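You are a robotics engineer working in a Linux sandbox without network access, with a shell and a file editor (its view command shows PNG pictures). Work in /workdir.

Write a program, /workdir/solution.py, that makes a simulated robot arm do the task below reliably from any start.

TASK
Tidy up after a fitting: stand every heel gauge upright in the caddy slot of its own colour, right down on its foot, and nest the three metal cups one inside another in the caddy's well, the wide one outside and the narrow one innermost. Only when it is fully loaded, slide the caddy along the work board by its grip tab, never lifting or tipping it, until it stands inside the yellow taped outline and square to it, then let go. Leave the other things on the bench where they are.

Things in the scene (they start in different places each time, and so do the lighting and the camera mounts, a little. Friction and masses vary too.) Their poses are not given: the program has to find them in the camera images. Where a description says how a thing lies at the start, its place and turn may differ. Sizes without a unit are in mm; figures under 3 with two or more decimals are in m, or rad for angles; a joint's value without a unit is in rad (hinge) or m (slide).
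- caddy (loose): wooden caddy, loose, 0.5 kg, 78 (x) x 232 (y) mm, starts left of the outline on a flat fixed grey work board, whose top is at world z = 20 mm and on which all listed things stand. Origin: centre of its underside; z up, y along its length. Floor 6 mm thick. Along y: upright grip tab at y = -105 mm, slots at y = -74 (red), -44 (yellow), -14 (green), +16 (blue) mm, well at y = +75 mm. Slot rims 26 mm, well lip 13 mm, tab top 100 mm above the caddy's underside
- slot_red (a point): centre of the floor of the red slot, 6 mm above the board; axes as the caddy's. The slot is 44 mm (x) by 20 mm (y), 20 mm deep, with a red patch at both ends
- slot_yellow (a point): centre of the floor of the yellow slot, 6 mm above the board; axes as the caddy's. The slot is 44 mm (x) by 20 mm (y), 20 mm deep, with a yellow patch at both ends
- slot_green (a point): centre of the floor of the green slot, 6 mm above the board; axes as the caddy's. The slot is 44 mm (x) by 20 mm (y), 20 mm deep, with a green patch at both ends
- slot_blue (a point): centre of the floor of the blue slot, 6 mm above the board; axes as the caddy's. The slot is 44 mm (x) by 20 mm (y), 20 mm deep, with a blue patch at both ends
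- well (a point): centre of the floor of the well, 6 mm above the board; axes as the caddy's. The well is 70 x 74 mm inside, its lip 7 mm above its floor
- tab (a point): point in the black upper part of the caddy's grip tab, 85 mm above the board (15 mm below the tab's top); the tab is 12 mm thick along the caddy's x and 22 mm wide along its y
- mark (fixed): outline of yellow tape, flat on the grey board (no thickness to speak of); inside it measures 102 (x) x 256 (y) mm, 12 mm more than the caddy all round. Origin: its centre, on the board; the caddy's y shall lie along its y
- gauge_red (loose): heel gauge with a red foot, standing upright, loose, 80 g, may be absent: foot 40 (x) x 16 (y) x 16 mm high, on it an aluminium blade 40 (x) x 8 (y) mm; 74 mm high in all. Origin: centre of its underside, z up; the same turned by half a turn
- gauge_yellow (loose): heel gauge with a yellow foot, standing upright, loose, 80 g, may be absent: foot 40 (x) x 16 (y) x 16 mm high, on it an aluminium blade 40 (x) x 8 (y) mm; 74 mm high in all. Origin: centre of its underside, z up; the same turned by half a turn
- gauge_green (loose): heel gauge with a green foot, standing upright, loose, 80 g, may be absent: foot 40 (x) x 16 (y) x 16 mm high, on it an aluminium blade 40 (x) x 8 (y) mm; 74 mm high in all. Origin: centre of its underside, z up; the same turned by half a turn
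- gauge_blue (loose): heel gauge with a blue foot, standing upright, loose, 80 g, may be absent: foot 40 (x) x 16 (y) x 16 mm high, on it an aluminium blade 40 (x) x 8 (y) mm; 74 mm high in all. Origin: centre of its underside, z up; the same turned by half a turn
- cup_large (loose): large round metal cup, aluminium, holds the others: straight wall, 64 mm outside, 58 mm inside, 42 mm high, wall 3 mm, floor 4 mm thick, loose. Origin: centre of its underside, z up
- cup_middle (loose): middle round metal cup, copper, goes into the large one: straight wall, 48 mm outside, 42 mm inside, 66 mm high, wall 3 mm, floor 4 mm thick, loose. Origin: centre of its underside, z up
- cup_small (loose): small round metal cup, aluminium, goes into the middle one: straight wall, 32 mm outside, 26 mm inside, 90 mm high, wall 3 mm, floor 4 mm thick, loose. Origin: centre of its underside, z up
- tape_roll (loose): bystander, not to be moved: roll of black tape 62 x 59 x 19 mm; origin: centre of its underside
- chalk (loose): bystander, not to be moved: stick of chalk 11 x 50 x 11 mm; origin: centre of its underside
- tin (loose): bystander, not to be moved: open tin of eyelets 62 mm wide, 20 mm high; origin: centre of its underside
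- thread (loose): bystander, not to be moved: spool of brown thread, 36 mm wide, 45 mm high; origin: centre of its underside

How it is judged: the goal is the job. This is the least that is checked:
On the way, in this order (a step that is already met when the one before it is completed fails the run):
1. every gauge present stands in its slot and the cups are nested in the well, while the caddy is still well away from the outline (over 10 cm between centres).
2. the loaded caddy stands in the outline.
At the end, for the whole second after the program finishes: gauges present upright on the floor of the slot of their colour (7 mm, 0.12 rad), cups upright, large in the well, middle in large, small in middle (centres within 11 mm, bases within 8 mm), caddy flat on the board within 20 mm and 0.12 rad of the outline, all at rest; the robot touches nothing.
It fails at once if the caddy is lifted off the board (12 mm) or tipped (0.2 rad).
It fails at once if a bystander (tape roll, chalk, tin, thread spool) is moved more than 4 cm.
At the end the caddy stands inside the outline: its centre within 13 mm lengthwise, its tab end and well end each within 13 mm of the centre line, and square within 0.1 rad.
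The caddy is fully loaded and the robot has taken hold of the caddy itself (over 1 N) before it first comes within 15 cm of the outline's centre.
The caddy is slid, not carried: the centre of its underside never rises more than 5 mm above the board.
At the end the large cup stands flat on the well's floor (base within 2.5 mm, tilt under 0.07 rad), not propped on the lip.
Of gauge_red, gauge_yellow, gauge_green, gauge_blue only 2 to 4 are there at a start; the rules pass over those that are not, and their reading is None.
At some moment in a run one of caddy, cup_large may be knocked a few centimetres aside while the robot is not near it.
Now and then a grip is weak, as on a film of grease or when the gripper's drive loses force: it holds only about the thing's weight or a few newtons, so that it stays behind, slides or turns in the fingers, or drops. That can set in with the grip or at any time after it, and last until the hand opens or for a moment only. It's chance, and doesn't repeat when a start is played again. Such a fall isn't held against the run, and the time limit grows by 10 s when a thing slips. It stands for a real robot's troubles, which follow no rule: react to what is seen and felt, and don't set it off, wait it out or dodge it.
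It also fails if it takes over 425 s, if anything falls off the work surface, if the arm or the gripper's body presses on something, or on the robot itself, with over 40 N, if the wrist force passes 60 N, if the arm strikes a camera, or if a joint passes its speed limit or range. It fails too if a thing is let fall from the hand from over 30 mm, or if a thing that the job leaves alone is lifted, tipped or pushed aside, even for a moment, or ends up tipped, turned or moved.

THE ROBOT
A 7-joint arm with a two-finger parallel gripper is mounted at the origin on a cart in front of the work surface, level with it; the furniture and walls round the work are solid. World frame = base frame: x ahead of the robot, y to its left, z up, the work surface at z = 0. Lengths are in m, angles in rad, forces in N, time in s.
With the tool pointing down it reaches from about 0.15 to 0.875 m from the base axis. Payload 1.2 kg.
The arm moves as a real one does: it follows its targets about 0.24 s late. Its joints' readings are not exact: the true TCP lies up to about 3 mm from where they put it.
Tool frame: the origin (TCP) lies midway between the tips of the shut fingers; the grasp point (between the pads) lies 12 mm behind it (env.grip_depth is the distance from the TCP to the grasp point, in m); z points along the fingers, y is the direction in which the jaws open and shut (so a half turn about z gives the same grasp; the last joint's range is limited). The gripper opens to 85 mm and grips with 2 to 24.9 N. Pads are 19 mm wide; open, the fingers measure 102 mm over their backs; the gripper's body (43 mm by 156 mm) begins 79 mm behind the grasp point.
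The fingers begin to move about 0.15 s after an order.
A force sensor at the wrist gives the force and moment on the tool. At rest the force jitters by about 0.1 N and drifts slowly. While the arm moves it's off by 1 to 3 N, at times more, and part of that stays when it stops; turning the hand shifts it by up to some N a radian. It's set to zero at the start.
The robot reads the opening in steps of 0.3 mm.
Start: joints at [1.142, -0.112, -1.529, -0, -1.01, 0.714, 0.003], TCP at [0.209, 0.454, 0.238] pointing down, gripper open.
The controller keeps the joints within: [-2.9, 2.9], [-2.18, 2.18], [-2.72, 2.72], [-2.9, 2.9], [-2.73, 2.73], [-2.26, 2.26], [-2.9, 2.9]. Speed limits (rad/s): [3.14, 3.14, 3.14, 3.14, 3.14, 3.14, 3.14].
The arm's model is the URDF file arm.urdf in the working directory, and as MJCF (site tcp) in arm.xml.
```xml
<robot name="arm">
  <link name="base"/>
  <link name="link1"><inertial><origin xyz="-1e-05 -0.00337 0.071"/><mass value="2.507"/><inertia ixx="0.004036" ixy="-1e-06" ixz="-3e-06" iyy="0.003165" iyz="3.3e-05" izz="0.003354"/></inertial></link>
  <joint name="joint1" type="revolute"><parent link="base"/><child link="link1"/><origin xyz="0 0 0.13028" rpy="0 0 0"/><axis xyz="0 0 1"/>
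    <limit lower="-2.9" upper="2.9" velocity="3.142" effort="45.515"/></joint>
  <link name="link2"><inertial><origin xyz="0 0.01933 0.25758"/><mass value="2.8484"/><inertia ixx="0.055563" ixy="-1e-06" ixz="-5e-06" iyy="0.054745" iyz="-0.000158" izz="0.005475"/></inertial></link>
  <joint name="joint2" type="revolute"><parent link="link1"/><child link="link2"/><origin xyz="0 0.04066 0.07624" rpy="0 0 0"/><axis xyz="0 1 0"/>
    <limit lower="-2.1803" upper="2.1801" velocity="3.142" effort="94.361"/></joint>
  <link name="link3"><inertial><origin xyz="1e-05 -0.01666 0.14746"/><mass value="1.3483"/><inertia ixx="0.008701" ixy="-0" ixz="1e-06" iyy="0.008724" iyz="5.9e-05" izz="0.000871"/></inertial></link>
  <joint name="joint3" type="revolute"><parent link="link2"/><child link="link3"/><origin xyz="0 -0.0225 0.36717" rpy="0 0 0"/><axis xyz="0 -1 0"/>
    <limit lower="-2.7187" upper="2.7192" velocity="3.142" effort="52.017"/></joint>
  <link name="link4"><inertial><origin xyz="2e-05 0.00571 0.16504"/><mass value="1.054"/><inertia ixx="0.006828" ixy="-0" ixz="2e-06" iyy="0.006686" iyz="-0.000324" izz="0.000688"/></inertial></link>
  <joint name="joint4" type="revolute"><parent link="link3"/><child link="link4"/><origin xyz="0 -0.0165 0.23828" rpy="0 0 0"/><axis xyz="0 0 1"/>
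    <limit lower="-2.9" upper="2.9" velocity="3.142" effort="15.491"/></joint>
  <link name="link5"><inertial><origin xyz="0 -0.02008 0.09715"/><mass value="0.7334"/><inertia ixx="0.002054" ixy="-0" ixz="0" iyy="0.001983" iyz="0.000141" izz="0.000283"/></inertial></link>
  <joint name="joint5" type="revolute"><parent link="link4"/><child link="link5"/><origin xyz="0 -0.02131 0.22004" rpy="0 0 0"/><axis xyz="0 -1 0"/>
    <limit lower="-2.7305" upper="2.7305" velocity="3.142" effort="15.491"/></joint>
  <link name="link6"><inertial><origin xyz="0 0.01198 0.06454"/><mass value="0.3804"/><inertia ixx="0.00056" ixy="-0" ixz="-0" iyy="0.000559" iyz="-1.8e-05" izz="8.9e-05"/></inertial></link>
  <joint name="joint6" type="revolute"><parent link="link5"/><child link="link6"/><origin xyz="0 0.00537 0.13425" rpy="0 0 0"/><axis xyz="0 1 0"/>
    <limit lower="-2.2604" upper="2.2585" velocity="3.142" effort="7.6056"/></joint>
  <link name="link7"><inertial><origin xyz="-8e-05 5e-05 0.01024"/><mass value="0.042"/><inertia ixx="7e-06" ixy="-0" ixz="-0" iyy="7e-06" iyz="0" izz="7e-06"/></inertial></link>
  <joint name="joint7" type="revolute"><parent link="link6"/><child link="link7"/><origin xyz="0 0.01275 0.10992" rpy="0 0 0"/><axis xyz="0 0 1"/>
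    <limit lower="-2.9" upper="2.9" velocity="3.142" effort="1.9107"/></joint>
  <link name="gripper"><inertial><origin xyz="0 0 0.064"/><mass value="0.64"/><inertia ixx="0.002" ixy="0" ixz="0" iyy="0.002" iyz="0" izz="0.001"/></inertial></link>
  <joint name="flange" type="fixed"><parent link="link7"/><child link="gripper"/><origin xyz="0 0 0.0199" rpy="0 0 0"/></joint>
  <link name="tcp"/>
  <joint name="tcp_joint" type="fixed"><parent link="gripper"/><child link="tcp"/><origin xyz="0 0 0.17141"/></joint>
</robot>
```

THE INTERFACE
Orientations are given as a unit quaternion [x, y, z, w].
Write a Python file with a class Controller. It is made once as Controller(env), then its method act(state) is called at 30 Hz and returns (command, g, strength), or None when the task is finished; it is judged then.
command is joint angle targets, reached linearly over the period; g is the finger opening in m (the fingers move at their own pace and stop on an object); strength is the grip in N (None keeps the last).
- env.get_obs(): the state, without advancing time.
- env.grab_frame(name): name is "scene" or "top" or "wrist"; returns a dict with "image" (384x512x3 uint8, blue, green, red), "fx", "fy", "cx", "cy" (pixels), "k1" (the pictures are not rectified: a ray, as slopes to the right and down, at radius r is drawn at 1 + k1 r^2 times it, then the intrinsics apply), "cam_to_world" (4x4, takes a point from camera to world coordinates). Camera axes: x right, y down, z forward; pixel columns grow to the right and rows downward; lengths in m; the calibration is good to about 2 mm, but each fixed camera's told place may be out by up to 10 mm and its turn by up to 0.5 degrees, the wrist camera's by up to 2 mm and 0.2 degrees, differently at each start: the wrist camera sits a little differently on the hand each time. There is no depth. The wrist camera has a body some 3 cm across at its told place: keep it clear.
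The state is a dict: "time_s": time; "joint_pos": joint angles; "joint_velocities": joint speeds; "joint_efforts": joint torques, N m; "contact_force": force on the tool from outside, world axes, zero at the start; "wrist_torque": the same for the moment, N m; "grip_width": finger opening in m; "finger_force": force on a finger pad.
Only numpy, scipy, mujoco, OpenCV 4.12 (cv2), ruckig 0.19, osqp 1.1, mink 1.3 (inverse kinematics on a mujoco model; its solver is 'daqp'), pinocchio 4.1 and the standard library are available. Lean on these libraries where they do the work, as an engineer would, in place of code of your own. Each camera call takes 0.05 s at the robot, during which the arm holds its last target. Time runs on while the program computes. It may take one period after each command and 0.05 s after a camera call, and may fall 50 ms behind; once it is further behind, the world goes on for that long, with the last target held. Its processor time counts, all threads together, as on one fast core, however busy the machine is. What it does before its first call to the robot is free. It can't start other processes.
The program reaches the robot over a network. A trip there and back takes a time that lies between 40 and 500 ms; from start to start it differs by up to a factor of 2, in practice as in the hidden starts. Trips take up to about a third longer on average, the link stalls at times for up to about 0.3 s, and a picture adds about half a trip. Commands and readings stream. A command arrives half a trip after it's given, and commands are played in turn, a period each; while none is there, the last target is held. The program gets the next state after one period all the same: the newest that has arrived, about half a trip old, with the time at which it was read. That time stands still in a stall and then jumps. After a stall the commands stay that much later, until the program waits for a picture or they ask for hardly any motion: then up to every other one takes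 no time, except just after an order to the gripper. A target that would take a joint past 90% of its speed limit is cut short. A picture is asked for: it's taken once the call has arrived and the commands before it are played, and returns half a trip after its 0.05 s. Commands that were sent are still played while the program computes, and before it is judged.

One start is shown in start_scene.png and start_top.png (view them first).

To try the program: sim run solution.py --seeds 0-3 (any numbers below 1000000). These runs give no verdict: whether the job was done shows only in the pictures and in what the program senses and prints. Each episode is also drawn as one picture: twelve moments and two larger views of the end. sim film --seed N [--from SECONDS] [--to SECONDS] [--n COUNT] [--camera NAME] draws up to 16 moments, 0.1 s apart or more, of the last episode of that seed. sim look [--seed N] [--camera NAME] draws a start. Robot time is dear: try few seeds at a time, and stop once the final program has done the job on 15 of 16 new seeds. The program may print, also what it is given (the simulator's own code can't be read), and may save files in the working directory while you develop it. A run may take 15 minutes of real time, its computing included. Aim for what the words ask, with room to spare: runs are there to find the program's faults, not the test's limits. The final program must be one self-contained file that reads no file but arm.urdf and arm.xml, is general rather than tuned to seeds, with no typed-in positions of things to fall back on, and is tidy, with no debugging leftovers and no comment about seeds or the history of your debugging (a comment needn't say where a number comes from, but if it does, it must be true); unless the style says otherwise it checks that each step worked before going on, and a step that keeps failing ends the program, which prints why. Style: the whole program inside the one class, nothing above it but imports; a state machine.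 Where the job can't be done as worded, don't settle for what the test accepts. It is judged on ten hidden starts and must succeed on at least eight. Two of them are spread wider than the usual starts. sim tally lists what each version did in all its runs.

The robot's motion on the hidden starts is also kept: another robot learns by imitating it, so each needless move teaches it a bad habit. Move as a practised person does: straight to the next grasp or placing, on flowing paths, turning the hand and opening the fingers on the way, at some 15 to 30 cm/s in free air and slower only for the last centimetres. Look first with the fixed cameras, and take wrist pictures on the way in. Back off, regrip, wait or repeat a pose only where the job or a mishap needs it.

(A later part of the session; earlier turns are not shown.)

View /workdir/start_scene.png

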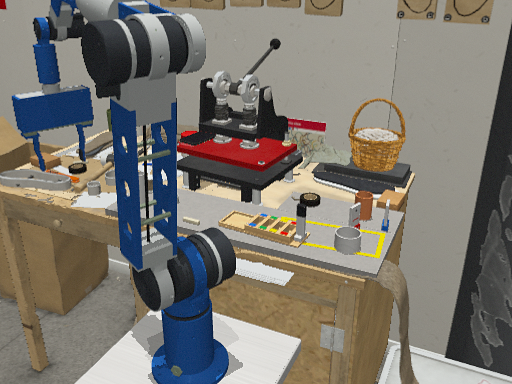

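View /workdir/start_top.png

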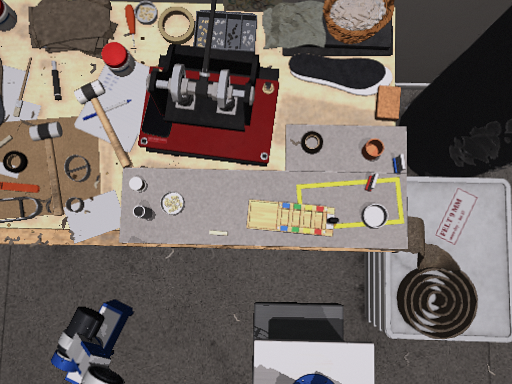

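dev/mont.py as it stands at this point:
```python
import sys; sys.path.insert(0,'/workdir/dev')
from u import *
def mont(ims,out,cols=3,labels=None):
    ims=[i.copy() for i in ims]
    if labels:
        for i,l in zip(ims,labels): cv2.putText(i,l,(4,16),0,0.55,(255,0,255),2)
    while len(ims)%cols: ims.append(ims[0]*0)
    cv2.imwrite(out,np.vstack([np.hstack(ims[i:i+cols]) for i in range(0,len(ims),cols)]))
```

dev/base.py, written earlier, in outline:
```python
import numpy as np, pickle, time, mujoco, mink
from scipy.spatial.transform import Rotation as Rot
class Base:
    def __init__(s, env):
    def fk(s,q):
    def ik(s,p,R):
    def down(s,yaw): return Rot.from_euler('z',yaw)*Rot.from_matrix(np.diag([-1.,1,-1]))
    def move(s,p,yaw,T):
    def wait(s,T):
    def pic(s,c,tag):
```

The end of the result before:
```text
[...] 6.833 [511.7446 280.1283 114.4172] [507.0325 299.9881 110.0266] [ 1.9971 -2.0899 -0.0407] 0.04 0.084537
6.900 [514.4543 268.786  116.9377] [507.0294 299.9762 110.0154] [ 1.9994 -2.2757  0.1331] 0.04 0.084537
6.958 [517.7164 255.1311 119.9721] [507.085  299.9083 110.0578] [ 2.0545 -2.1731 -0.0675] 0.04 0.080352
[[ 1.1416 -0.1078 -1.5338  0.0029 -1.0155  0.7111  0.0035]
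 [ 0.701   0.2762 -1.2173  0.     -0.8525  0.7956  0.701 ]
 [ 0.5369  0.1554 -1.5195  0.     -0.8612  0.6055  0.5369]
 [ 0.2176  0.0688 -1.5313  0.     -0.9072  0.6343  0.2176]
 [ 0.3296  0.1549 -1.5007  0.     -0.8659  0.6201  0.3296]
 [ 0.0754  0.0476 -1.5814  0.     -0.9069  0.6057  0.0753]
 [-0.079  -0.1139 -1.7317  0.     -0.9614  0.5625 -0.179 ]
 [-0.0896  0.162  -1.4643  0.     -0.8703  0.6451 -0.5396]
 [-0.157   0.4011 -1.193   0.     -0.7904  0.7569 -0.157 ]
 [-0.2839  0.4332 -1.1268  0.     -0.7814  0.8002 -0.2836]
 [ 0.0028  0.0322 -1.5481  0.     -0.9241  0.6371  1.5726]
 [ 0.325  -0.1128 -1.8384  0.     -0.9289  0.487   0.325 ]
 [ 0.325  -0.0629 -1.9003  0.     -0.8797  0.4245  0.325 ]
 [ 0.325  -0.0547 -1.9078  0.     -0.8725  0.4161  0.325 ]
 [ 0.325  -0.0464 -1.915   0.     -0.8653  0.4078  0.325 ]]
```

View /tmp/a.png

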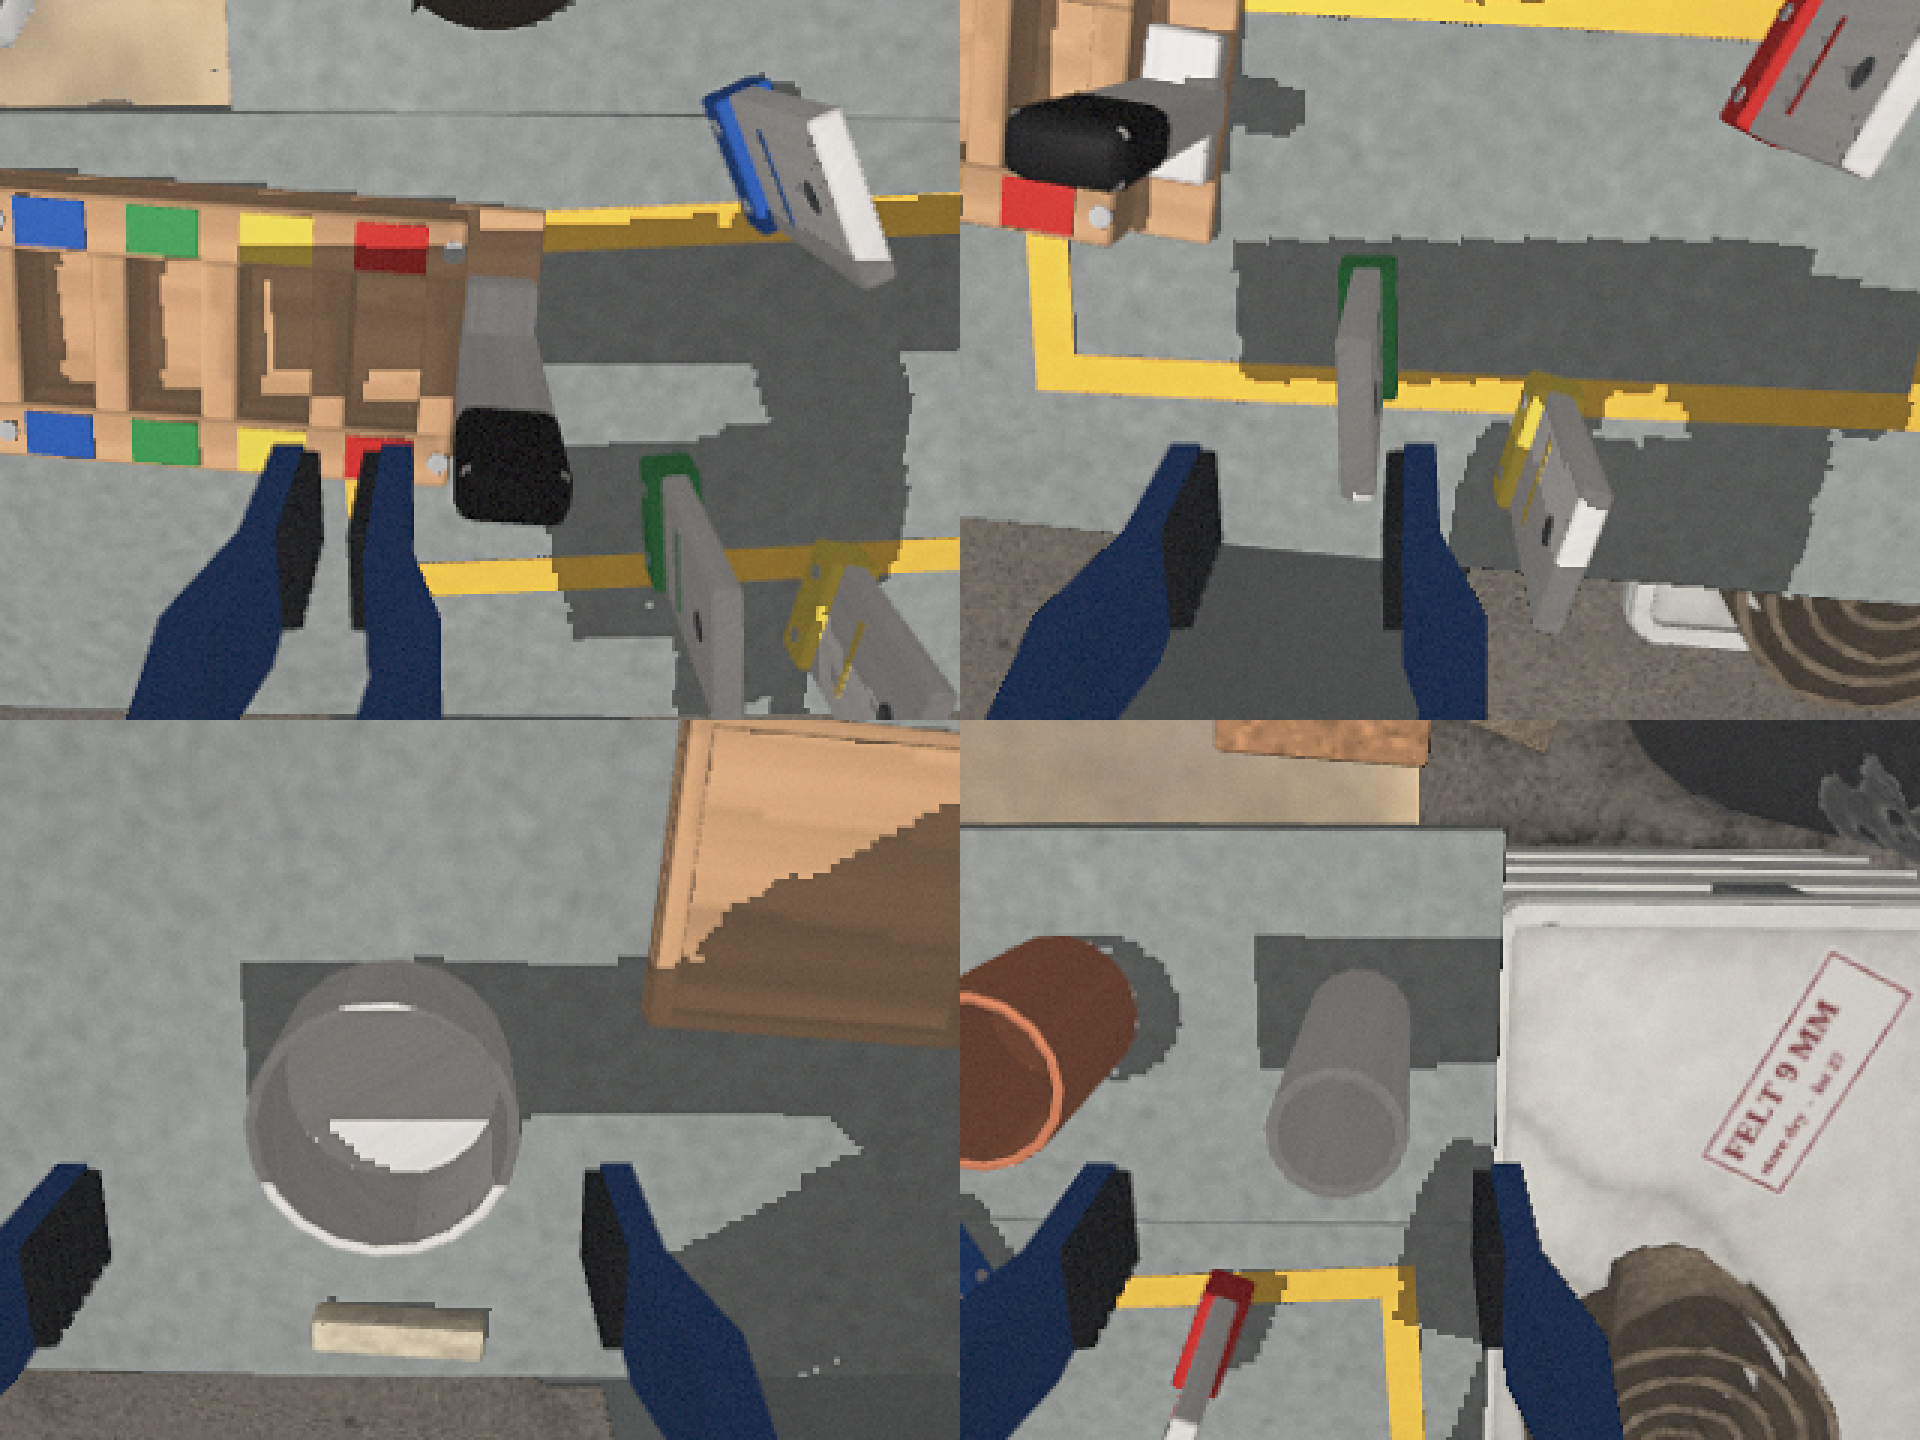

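```bash
cd /workdir; python - <<'E'
import sys; sys.path.insert(0,'dev')
from mont import *
from base import *
import mujoco; print(mujoco.__version__, mujoco.mj_multiRay.__doc__)
b=Base(None)
o=pickle.load(open(sorted(glob.glob('data/p1*'))[-1],'rb'))
P={f['tag']:f for f in o['pics'] if f['cam']=='wrist'}
ims=[]
for k in ('start','green1'):
    f=P[k]; T=b.fk(f['obs']['joint_pos']); print(f['obs']['grip_width'])
    r=0.00015
    Z,Y=np.meshgrid(np.arange(-0.1,0.01,r),np.arange(0.075,-0.075,-r),indexing='ij')
    W=np.stack([np.full_like(Y,-0.0095),Y,Z],-1)@T[:3,:3].T+T[:3,3]
    im=cv2.remap(f['image'],proj(f,W).astype(np.float32),None,cv2.INTER_CUBIC); im=cv2.convertScaleAbs(im,alpha=1.8)
    for z in range(-100,10,10):
        q=int((z/1000+0.1)/r); cv2.line(im,(0,q),(2000,q),(255,0,255),1); cv2.putText(im,str(z),(0,q),0,.5,(0,255,255))
    for y in range(-70,80,10):
        q=int((0.075-y/1000)/r); cv2.line(im,(q,0),(q,2000),(255,0,255),1); cv2.putText(im,str(y),(q,15),0,.5,(0,255,255))
    ims.append(im)
cv2.imwrite('/tmp/a.png',np.hstack(ims))
ims=[]
for k in ('low','red1'):
    r=0.00015
    im=ortho(P[k],0.045,0.50,0.61,-0.02,0.25,r)
    for x in range(500,610,10):
        q=int((0.61-x/1000)/r); cv2.line(im,(0,q),(20,q),(255,0,255),1); cv2.putText(im,str(x),(20,q),0,.5,(255,0,255))
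    for y in range(-20,250,10):
        q=int((0.25-y/1000)/r); cv2.line(im,(q,0),(q,20),(255,0,255),1); cv2.putText(im,str(y),(q,35),0,.5,(255,0,255))
    ims.append(im)
cv2.imwrite('/tmp/b.png',np.vstack(ims))
E
```

View /tmp/a.png

View /tmp/b.png

```text
3.10.0 mj_multiRay(m: mujoco._structs.MjModel, d: mujoco._structs.MjData, pnt: typing.Annotated[numpy.typing.NDArray[numpy.float64], "[3, 1]"], vec: typing.Annotated[numpy.typing.NDArray[numpy.float64], "[m, 1]"], geomgroup: typing.Annotated[numpy.typing.NDArray[numpy.uint8], "[6, 1]"] | None, flg_static: bool, bodyexclude: typing.SupportsInt | typing.SupportsIndex, geomid: typing.Annotated[numpy.typing.NDArray[numpy.int32], "[m, 1]", "flags.writeable"], dist: typing.Annotated[numpy.typing.NDArray[numpy.float64], "[m, 1]", "flags.writeable"], normal: typing.Annotated[numpy.typing.NDArray[numpy.float64], "[m, 1]", "flags.writeable"] | None, nray: typing.SupportsInt | typing.SupportsIndex, cutoff: typing.SupportsFloat | typing.SupportsIndex) -> None

Intersect multiple rays emanating from a single point, compute normals if given. Similar semantics to mj_ray, but vec, normal and dist are arrays. Geoms further than cutoff are ignored.

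0.084537
0.030132
```

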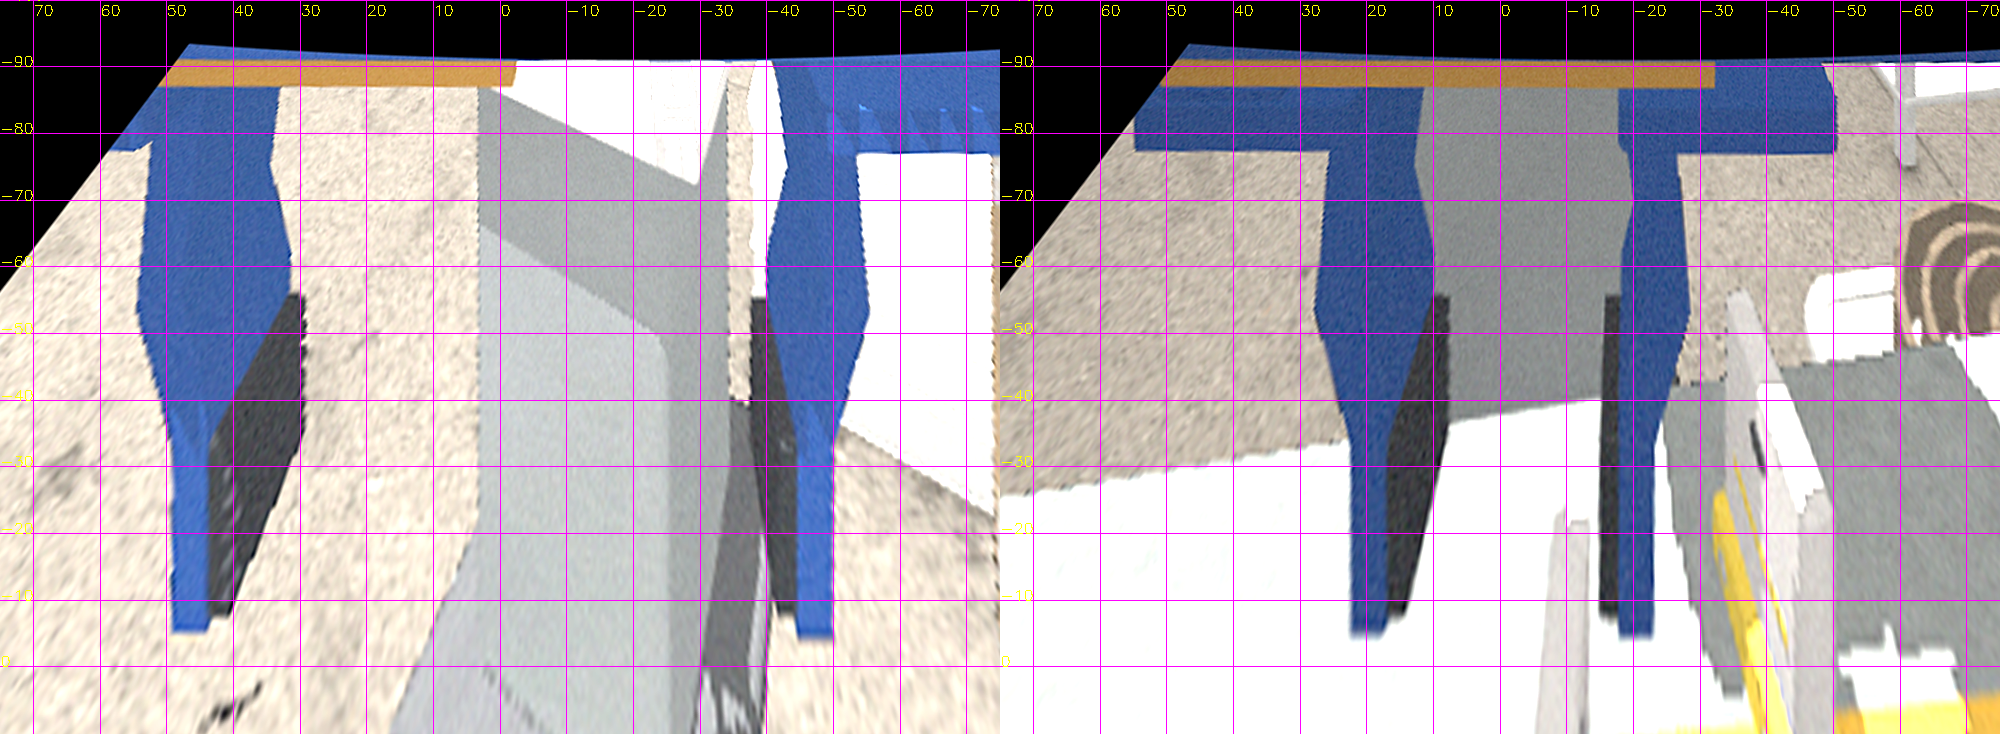

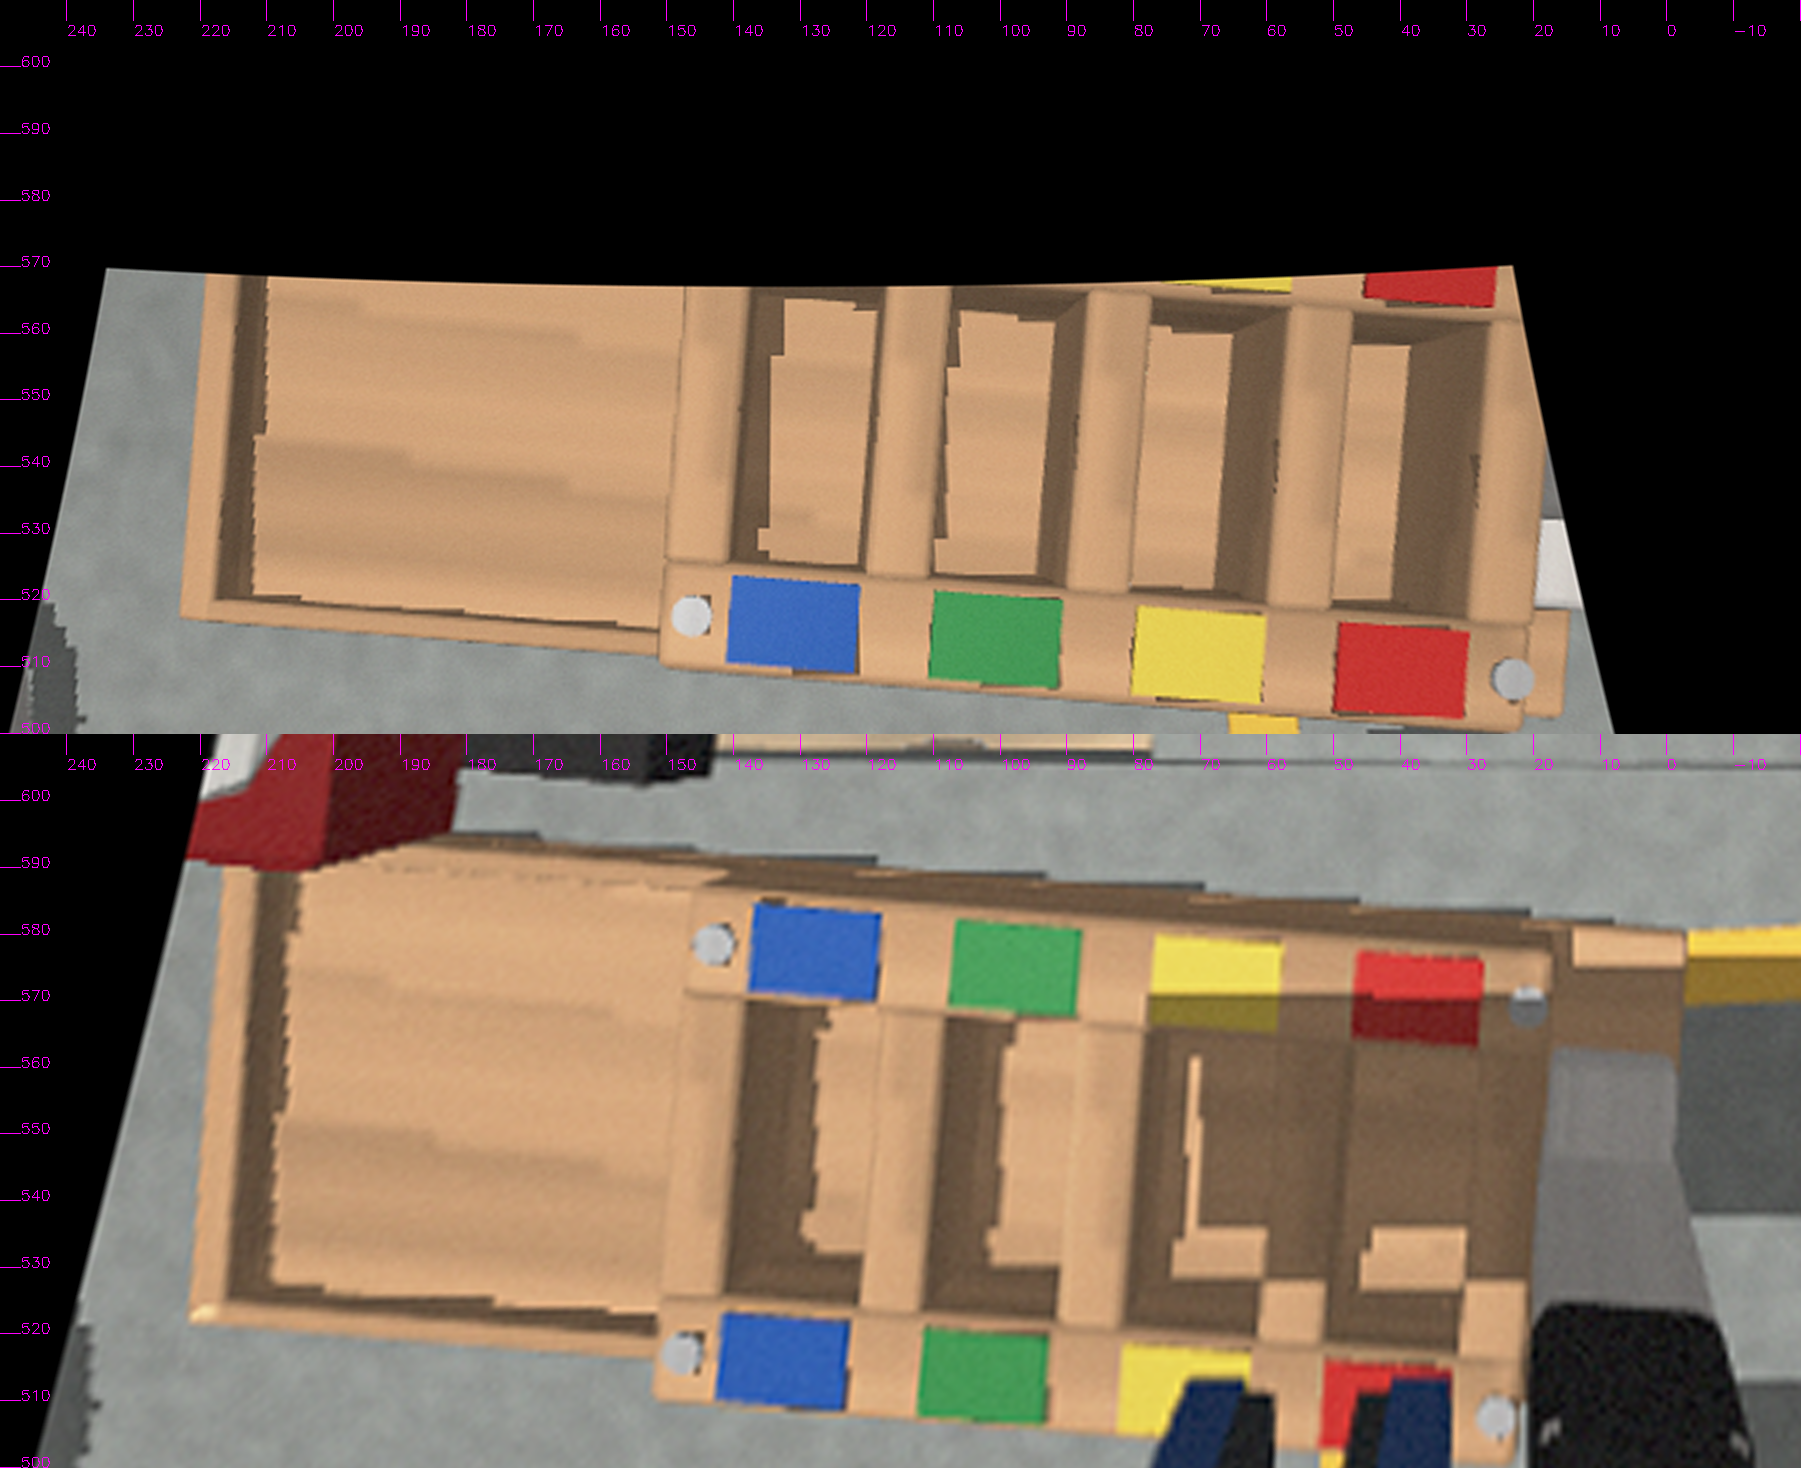

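```bash
cd /workdir; cat > dev/probe2.py <<'E'
import numpy as np, pickle, time
class Controller:
    def __init__(s, env): s.env=env
    def act(s, st):
        out={c:s.env.grab_frame(c) for c in ('top','scene','wrist')}; out['q']=st['joint_pos']
        pickle.dump(out,open(f'data/p0_{int(time.time()*1000)}.pkl','wb')); print(s.env.get_obs()['time_s'])
E
for s in 1 2 5 6 8 10 11 14 18 19 20 23; do sim run dev/probe2.py --seeds $s | head -4 | tr '\n' ' '; echo; mv $(ls -t data/p0_1* | head -1) data/s_$s.pkl; done; mv data/p0_1* data/s_0.pkl
python - <<'E'
import sys; sys.path.insert(0,'dev')
from mont import *
ims=[]
for s in (0,1,2,5,6,8,10,11,14,18,19,20,23):
    o=pickle.load(open(f'data/s_{s}.pkl','rb'))
    print(s,[ (round(o[c]['fx'],1),round(o[c]['k1'],3),o[c]['cam_to_world'][:3,3]) for c in ('top','scene')],o['wrist']['fx'])
    im=ortho(o['top'],0.02,0.38,0.76,-0.28,0.56,0.0013)
    for a,b in [((0.405,-0.245),(0.61,0.53)),((0.61,-0.245),(0.74,0.085))]:
        cv2.rectangle(im,(int((0.56-a[1])/0.0013),int((0.76-a[0])/0.0013)),(int((0.56-b[1])/0.0013),int((0.76-b[0])/0.0013)),(255,0,255),1)
    ims.append(im)
mont(ims[1:],'/tmp/a.png',3)
E
```

View /tmp/a.png

```text
seed 1: ran (2.93 s)   peaks (forces smoothed over 0.04 s; joint_speed as a share of its limit): {'wrist_N': 0.25, 'joint_speed': 0.01}   printed:     1.4583 
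seed 2: ran (2.53 s)   peaks (forces smoothed over 0.04 s; joint_speed as a share of its limit): {'wrist_N': 0.25, 'joint_speed': 0.01}   printed:     1.1083 
seed 5: ran (2.41 s)   peaks (forces smoothed over 0.04 s; joint_speed as a share of its limit): {'wrist_N': 0.25, 'joint_speed': 0.01}   printed:     0.9917 
seed 6: ran (2.77 s)   peaks (forces smoothed over 0.04 s; joint_speed as a share of its limit): {'wrist_N': 0.25, 'joint_speed': 0.01}   printed:     1.325 
seed 8: ran (3.14 s)   peaks (forces smoothed over 0.04 s; joint_speed as a share of its limit): {'wrist_N': 0.25, 'joint_speed': 0.01}   printed:     1.6667 
seed 10: ran (2.84 s)   peaks (forces smoothed over 0.04 s; joint_speed as a share of its limit): {'wrist_N': 0.25, 'joint_speed': 0.01}   printed:     1.4083 
seed 11: ran (2.83 s)   peaks (forces smoothed over 0.04 s; joint_speed as a share of its limit): {'wrist_N': 0.25, 'joint_speed': 0.01}   printed:     1.375 
seed 14: ran (2.65 s)   peaks (forces smoothed over 0.04 s; joint_speed as a share of its limit): {'wrist_N': 0.25, 'joint_speed': 0.01}   printed:     1.2 
seed 18: ran (2.68 s)   peaks (forces smoothed over 0.04 s; joint_speed as a share of its limit): {'wrist_N': 0.25, 'joint_speed': 0.01}   printed:     1.2333 
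seed 19: ran (2.82 s)   peaks (forces smoothed over 0.04 s; joint_speed as a share of its limit): {'wrist_N': 0.25, 'joint_speed': 0.01}   printed:     1.3667 
seed 20: ran (2.61 s)   peaks (forces smoothed over 0.04 s; joint_speed as a share of its limit): {'wrist_N': 0.25, 'joint_speed': 0.01}   printed:     1.1917 
seed 23: ran (2.83 s)   peaks (forces smoothed over 0.04 s; joint_speed as a share of its limit): {'wrist_N': 0.25, 'joint_speed': 0.01}   printed:     1.3667 
0 [(513.9, 0.039, array([0.439 , 0.154 , 1.4089])), (514.1, 0.007, array([-0.5893, -0.4445,  0.6581]))] 316.4306241563839
1 [(513.9, 0.039, array([0.4338, 0.1448, 1.4012])), (514.1, 0.007, array([-0.5714, -0.4249,  0.6569]))] 316.4306241563839
2 [(513.9, 0.039, array([0.4236, 0.1353, 1.4346])), (514.1, 0.007, array([-0.5953, -0.4415,  0.6627]))] 316.4306241563839
5 [(513.9, 0.039, array([0.4125, 0.1419, 1.4273])), (514.1, 0.007, array([-0.5805, -0.4143,  0.6577]))] 316.4306241563839
6 [(513.9, 0.039, array([0.4185, 0.1241, 1.431 ])), (514.1, 0.007, array([-0.5706, -0.4132,  0.6829]))] 316.4306241563839
8 [(513.9, 0.039, array([0.4113, 0.1464, 1.423 ])), (514.1, 0.007, array([-0.6019, -0.4226,  0.6756]))] 316.4306241563839
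10 [(513.9, 0.039, array([0.4254, 0.1358, 1.4324])), (514.1, 0.007, array([-0.6025, -0.4197,  0.6559]))] 316.4306241563839
11 [(513.9, 0.039, array([0.4113, 0.1403, 1.4008])), (514.1, 0.007, array([-0.6027, -0.4196,  0.676 ]))] 316.4306241563839
14 [(513.9, 0.039, array([0.4117, 0.1412, 1.4013])), (514.1, 0.007, array([-0.5849, -0.4257,  0.6544]))] 316.4306241563839
18 [(513.9, 0.039, array([0.4081, 0.1295, 1.422 ])), (514.1, 0.007, array([-0.5823, -0.4302,  0.674 ]))] 316.4306241563839
19 [(513.9, 0.039, array([0.4195, 0.135 , 1.4271])), (514.1, 0.007, array([-0.5857, -0.445 ,  0.6716]))] 316.4306241563839
20 [(513.9, 0.039, array([0.4426, 0.1484, 1.4297])), (514.1, 0.007, array([-0.601 , -0.436 ,  0.6556]))] 316.4306241563839
23 [(513.9, 0.039, array([0.4188, 0.14  , 1.4297])), (514.1, 0.007, array([-0.5956, -0.4472,  0.6616]))] 316.4306241563839
```

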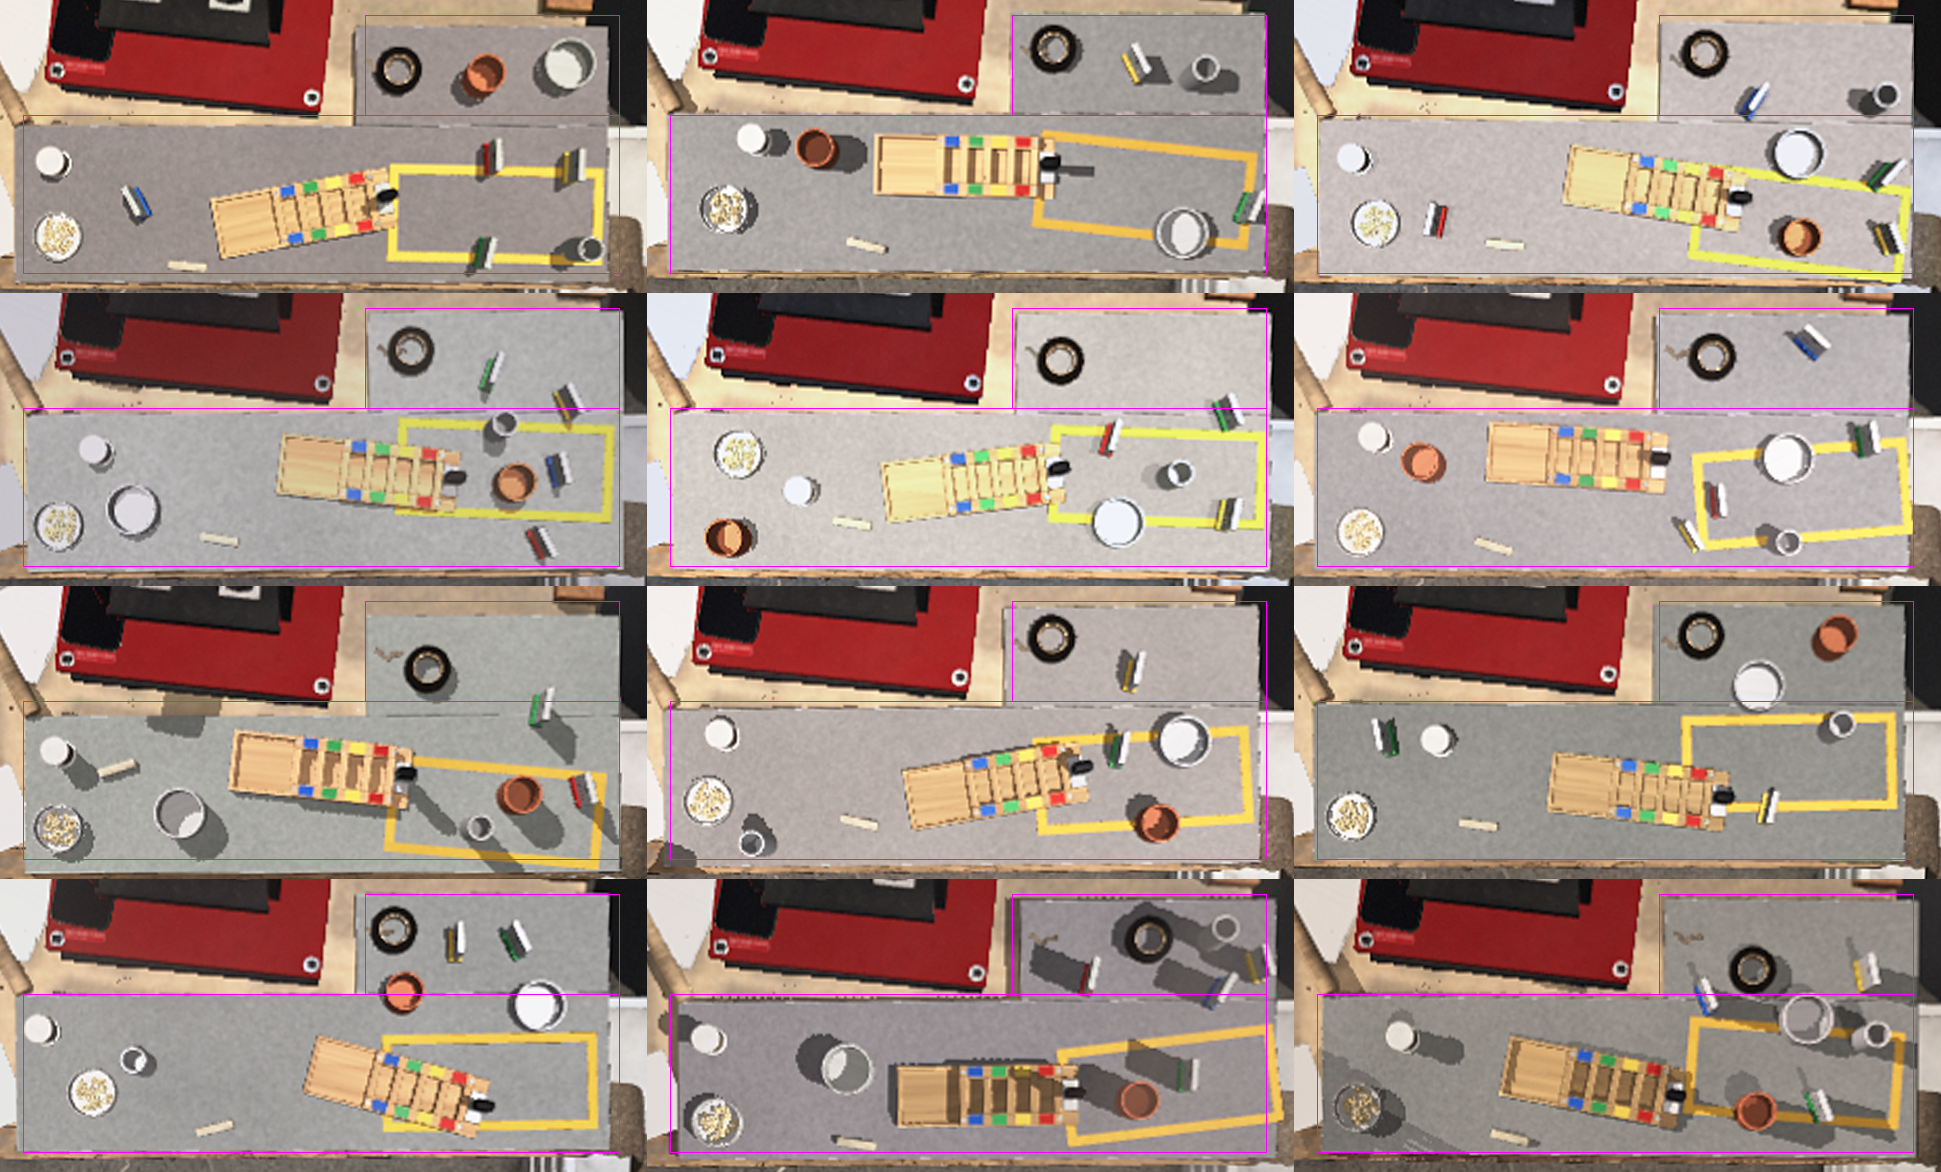

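```bash
cd /workdir; python - <<'E'
import sys; sys.path.insert(0,'dev')
from mont import *
from base import *
b=Base(None)
o=pickle.load(open(sorted(glob.glob('data/p1*'))[-1],'rb'))
L=o['log']; t=np.array([l['time_s'] for l in L]); 
for l in L:
    if 33.3<l['time_s']<35.6 and int(l['time_s']*30)%2==0:
        T=b.fk(l['joint_pos']); C=b.fk(l['qcmd']); print('%.2f'%l['time_s'],C[:3,3]*1000,T[:3,3]*1000,T[:3,2],l['contact_force'])
for l in L:
    if 6.8<l['time_s']<7.8: print('%.2f %.4f %.2f'%(l['time_s'],l['grip_width'],l['finger_force']),end='; ')
print()
for l in L:
    if 31.9<l['time_s']<33.5: print('%.2f %.4f %.2f'%(l['time_s'],l['grip_width'],l['finger_force']),end='; ')
ims=[]
for s in (0,1,5,8,20,23):
    o=pickle.load(open(f'data/s_{s}.pkl','rb'))
    im=o['top']['image'][110:255,100:425]; h=cv2.cvtColor(im.astype(np.float32)/255,cv2.COLOR_BGR2HSV)
    pl=np.zeros((290,720,3),np.uint8)
    for (H,S,V),c in zip(h.reshape(-1,3),im.reshape(-1,3)): 
        if V>0.15: pl[int(289-S*289),int(((H+40)%360)*2.5)%720]=c
    for H in range(-20,250,10): cv2.putText(pl,str(H),(int((H+40)*2.5)-6,288),0,0.3,(255,0,255))
    for S in range(1,10): cv2.putText(pl,str(S),(0,int(289-S*28.9)),0,0.3,(255,0,255))
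    ims.append(cv2.dilate(pl,np.ones((2,2))))
mont(ims,'/tmp/a.png',2)
E
```

View /tmp/a.png

```text
33.35 [450.0022 150.0008 159.4844] [469.0975 122.1165 160.5352] [-0.0002  0.0003 -1.    ] [ 4.2444 -4.6761  0.7775]
33.41 [450.0022 150.0008 157.7967] [463.951  129.9299 160.5578] [ 0.0001  0.0008 -1.    ] [ 1.823  -2.8014  0.0985]
33.48 [450.0023 150.0008 154.4502] [458.612  137.5074 160.5508] [ 0.0001  0.0006 -1.    ] [ 2.5558 -1.0104  0.2912]
33.56 [450.0023 150.0008 149.214 ] [454.9417 142.8102 160.5283] [ 0.0002  0.0007 -1.    ] [ 2.453  -3.1883  0.3769]
33.62 [450.0024 150.0008 142.0617] [452.8652 145.7369 160.4849] [ 0.0002  0.0007 -1.    ] [ 2.6588 -1.2862  0.1204]
33.67 [450.0025 150.0008 133.1381] [452.0458 146.9222 160.4487] [ 0.0003  0.0006 -1.    ] [ 2.4198 -2.4807  0.732 ]
33.83 [450.0027 150.0009 111.2194] [450.5986 148.9953 158.9519] [ 0.0004  0.0004 -1.    ] [ 2.9257 -2.5031  0.822 ]
33.89 [450.0028 150.0009  99.0783] [450.036  149.1838 157.0436] [ 0.      0.0001 -1.    ] [ 2.2487 -2.9438  0.9374]
33.96 [450.0029 150.001   86.8085] [450.2104 149.4823 154.2212] [ 0.0019  0.0007 -1.    ] [ 2.0867 -2.4684  0.8266]
34.02 [450.0029 150.001   74.9227] [450.4541 149.7131 150.3644] [ 0.0031  0.0011 -1.    ] [ 1.5841 -2.4568  1.991 ]
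34.08 [450.003  150.001   63.9092] [450.5275 149.8431 144.7759] [ 0.0033  0.0011 -1.    ] [ 2.2668 -2.0167  0.9091]
34.15 [450.003  150.001   54.1991] [450.4758 149.9368 135.4151] [ 0.0026  0.0009 -1.    ] [ 2.7111 -2.6073  0.763 ]
34.22 [450.0031 150.001   46.1336] [450.4543 149.9987 125.5517] [ 0.0019  0.0006 -1.    ] [ 1.3339 -2.434  -0.3486]
34.28 [450.0031 150.001   39.9311] [450.4047 150.0318 114.6181] [ 0.0011  0.0004 -1.    ] [ 1.6658 -2.3326  0.2046]
34.35 [450.0031 150.001   35.6551] [450.3571 150.0723 103.0924] [ 0.0004  0.0002 -1.    ] [ 2.713  -2.2262  0.296 ]
34.42 [450.0031 150.001   33.1809] [450.2733 150.0596  89.8935] [-0.0002 -0.0001 -1.    ] [ 1.1891 -2.9989 -0.2925]
34.49 [450.0031 150.001   32.1632] [450.1959 150.0606  78.5339] [-0.0006 -0.0002 -1.    ] [ 2.416  -2.3907  0.1371]
34.56 [450.0031 150.001   32.0036] [450.1096 150.0331  67.9267] [-0.0009 -0.0003 -1.    ] [ 0.4686 -1.567   0.4356]
34.62 [450.0031 150.001   32.0036] [450.0115 150.0073  58.4832] [-0.001  -0.0003 -1.    ] [ 0.9897 -2.2622  0.1537]
34.69 [450.0031 150.001   32.0036] [449.9573 149.9985  50.5141] [-0.001  -0.0003 -1.    ] [ 1.808  -2.6107  0.3411]
34.76 [450.0031 150.001   32.0036] [449.8983 149.9651  44.1743] [-0.001  -0.0003 -1.    ] [ 3.0648 -2.1464  0.4608]
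34.83 [450.0031 150.001   32.0036] [449.9035 149.9721  39.5564] [-0.0008 -0.0002 -1.    ] [ 2.0553 -1.4886  0.1425]
34.89 [450.0031 150.001   32.0036] [449.9788 149.9865  36.5049] [-0.0004 -0.0001 -1.    ] [ 1.9336 -1.2653  0.019 ]
34.96 [450.0031 150.001   32.0036] [450.0913 150.0387  34.6723] [-0. -0. -1.] [ 2.0961 -2.5605 -0.2168]
35.02 [450.0031 150.001   32.0036] [450.178  150.0679  33.744 ] [ 0.0003  0.0001 -1.    ] [ 2.1998 -2.1767 -0.7102]
35.09 [450.0031 150.001   31.8836] [450.2586 150.0979  33.0746] [ 0.0005  0.0002 -1.    ] [ 2.5057 -2.424  -0.1333]
6.83 0.0845 0.00; 6.86 0.0845 0.00; 6.90 0.0845 0.00; 6.92 0.0831 0.00; 6.96 0.0804 0.00; 6.99 0.0764 0.00; 7.03 0.0717 0.00; 7.07 0.0675 0.00; 7.10 0.0631 0.00; 7.13 0.0589 0.00; 7.16 0.0555 0.00; 7.20 0.0502 0.00; 7.23 0.0458 0.00; 7.26 0.0435 0.00; 7.28 0.0421 0.00; 7.33 0.0407 0.00; 7.37 0.0405 0.00; 7.39 0.0402 0.00; 7.42 0.0402 0.00; 7.46 0.0402 0.00; 7.49 0.0399 0.00; 7.53 0.0399 0.00; 7.56 0.0399 0.00; 7.59 0.0399 0.00; 7.62 0.0399 0.00; 7.67 0.0399 0.00; 7.70 0.0399 0.00; 7.73 0.0399 0.00; 7.76 0.0399 0.00; 7.79 0.0399 0.00; 
32.02 0.0399 0.00; 32.05 0.0399 0.00; 32.08 0.0399 0.00; 32.11 0.0399 0.00; 32.16 0.0399 0.00; 32.18 0.0399 0.00; 32.22 0.0399 0.00; 32.26 0.0399 0.00; 32.28 0.0399 0.00; 32.33 0.0399 0.00; 32.35 0.0399 0.00; 32.38 0.0391 0.00; 32.42 0.0349 0.00; 32.45 0.0321 0.00; 32.48 0.0290 0.00; 32.52 0.0237 0.00; 32.55 0.0195 0.00; 32.59 0.0142 0.00; 32.62 0.0109 0.00; 32.66 0.0056 0.00; 32.69 0.0028 0.00; 32.72 0.0017 0.00; 32.76 0.0006 0.00; 32.78 0.0006 0.00; 32.83 0.0006 0.00; 32.86 0.0006 0.00; 32.89 0.0006 0.00; 32.92 0.0006 0.00; 32.95 0.0006 0.00; 32.99 0.0006 0.00; 33.02 0.0006 0.00; 33.05 0.0006 0.00; 33.08 0.0006 0.00; 33.12 0.0006 0.00; 33.16 0.0006 0.00; 33.19 0.0006 0.00; 33.22 0.0006 0.00; 33.24 0.0006 0.00; 33.29 0.0006 0.00; 33.32 0.0006 0.00; 33.35 0.0006 0.00; 33.39 0.0006 0.00; 33.41 0.0006 0.00; 33.46 0.0006 0.00; 33.48 0.0006 0.00;
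```

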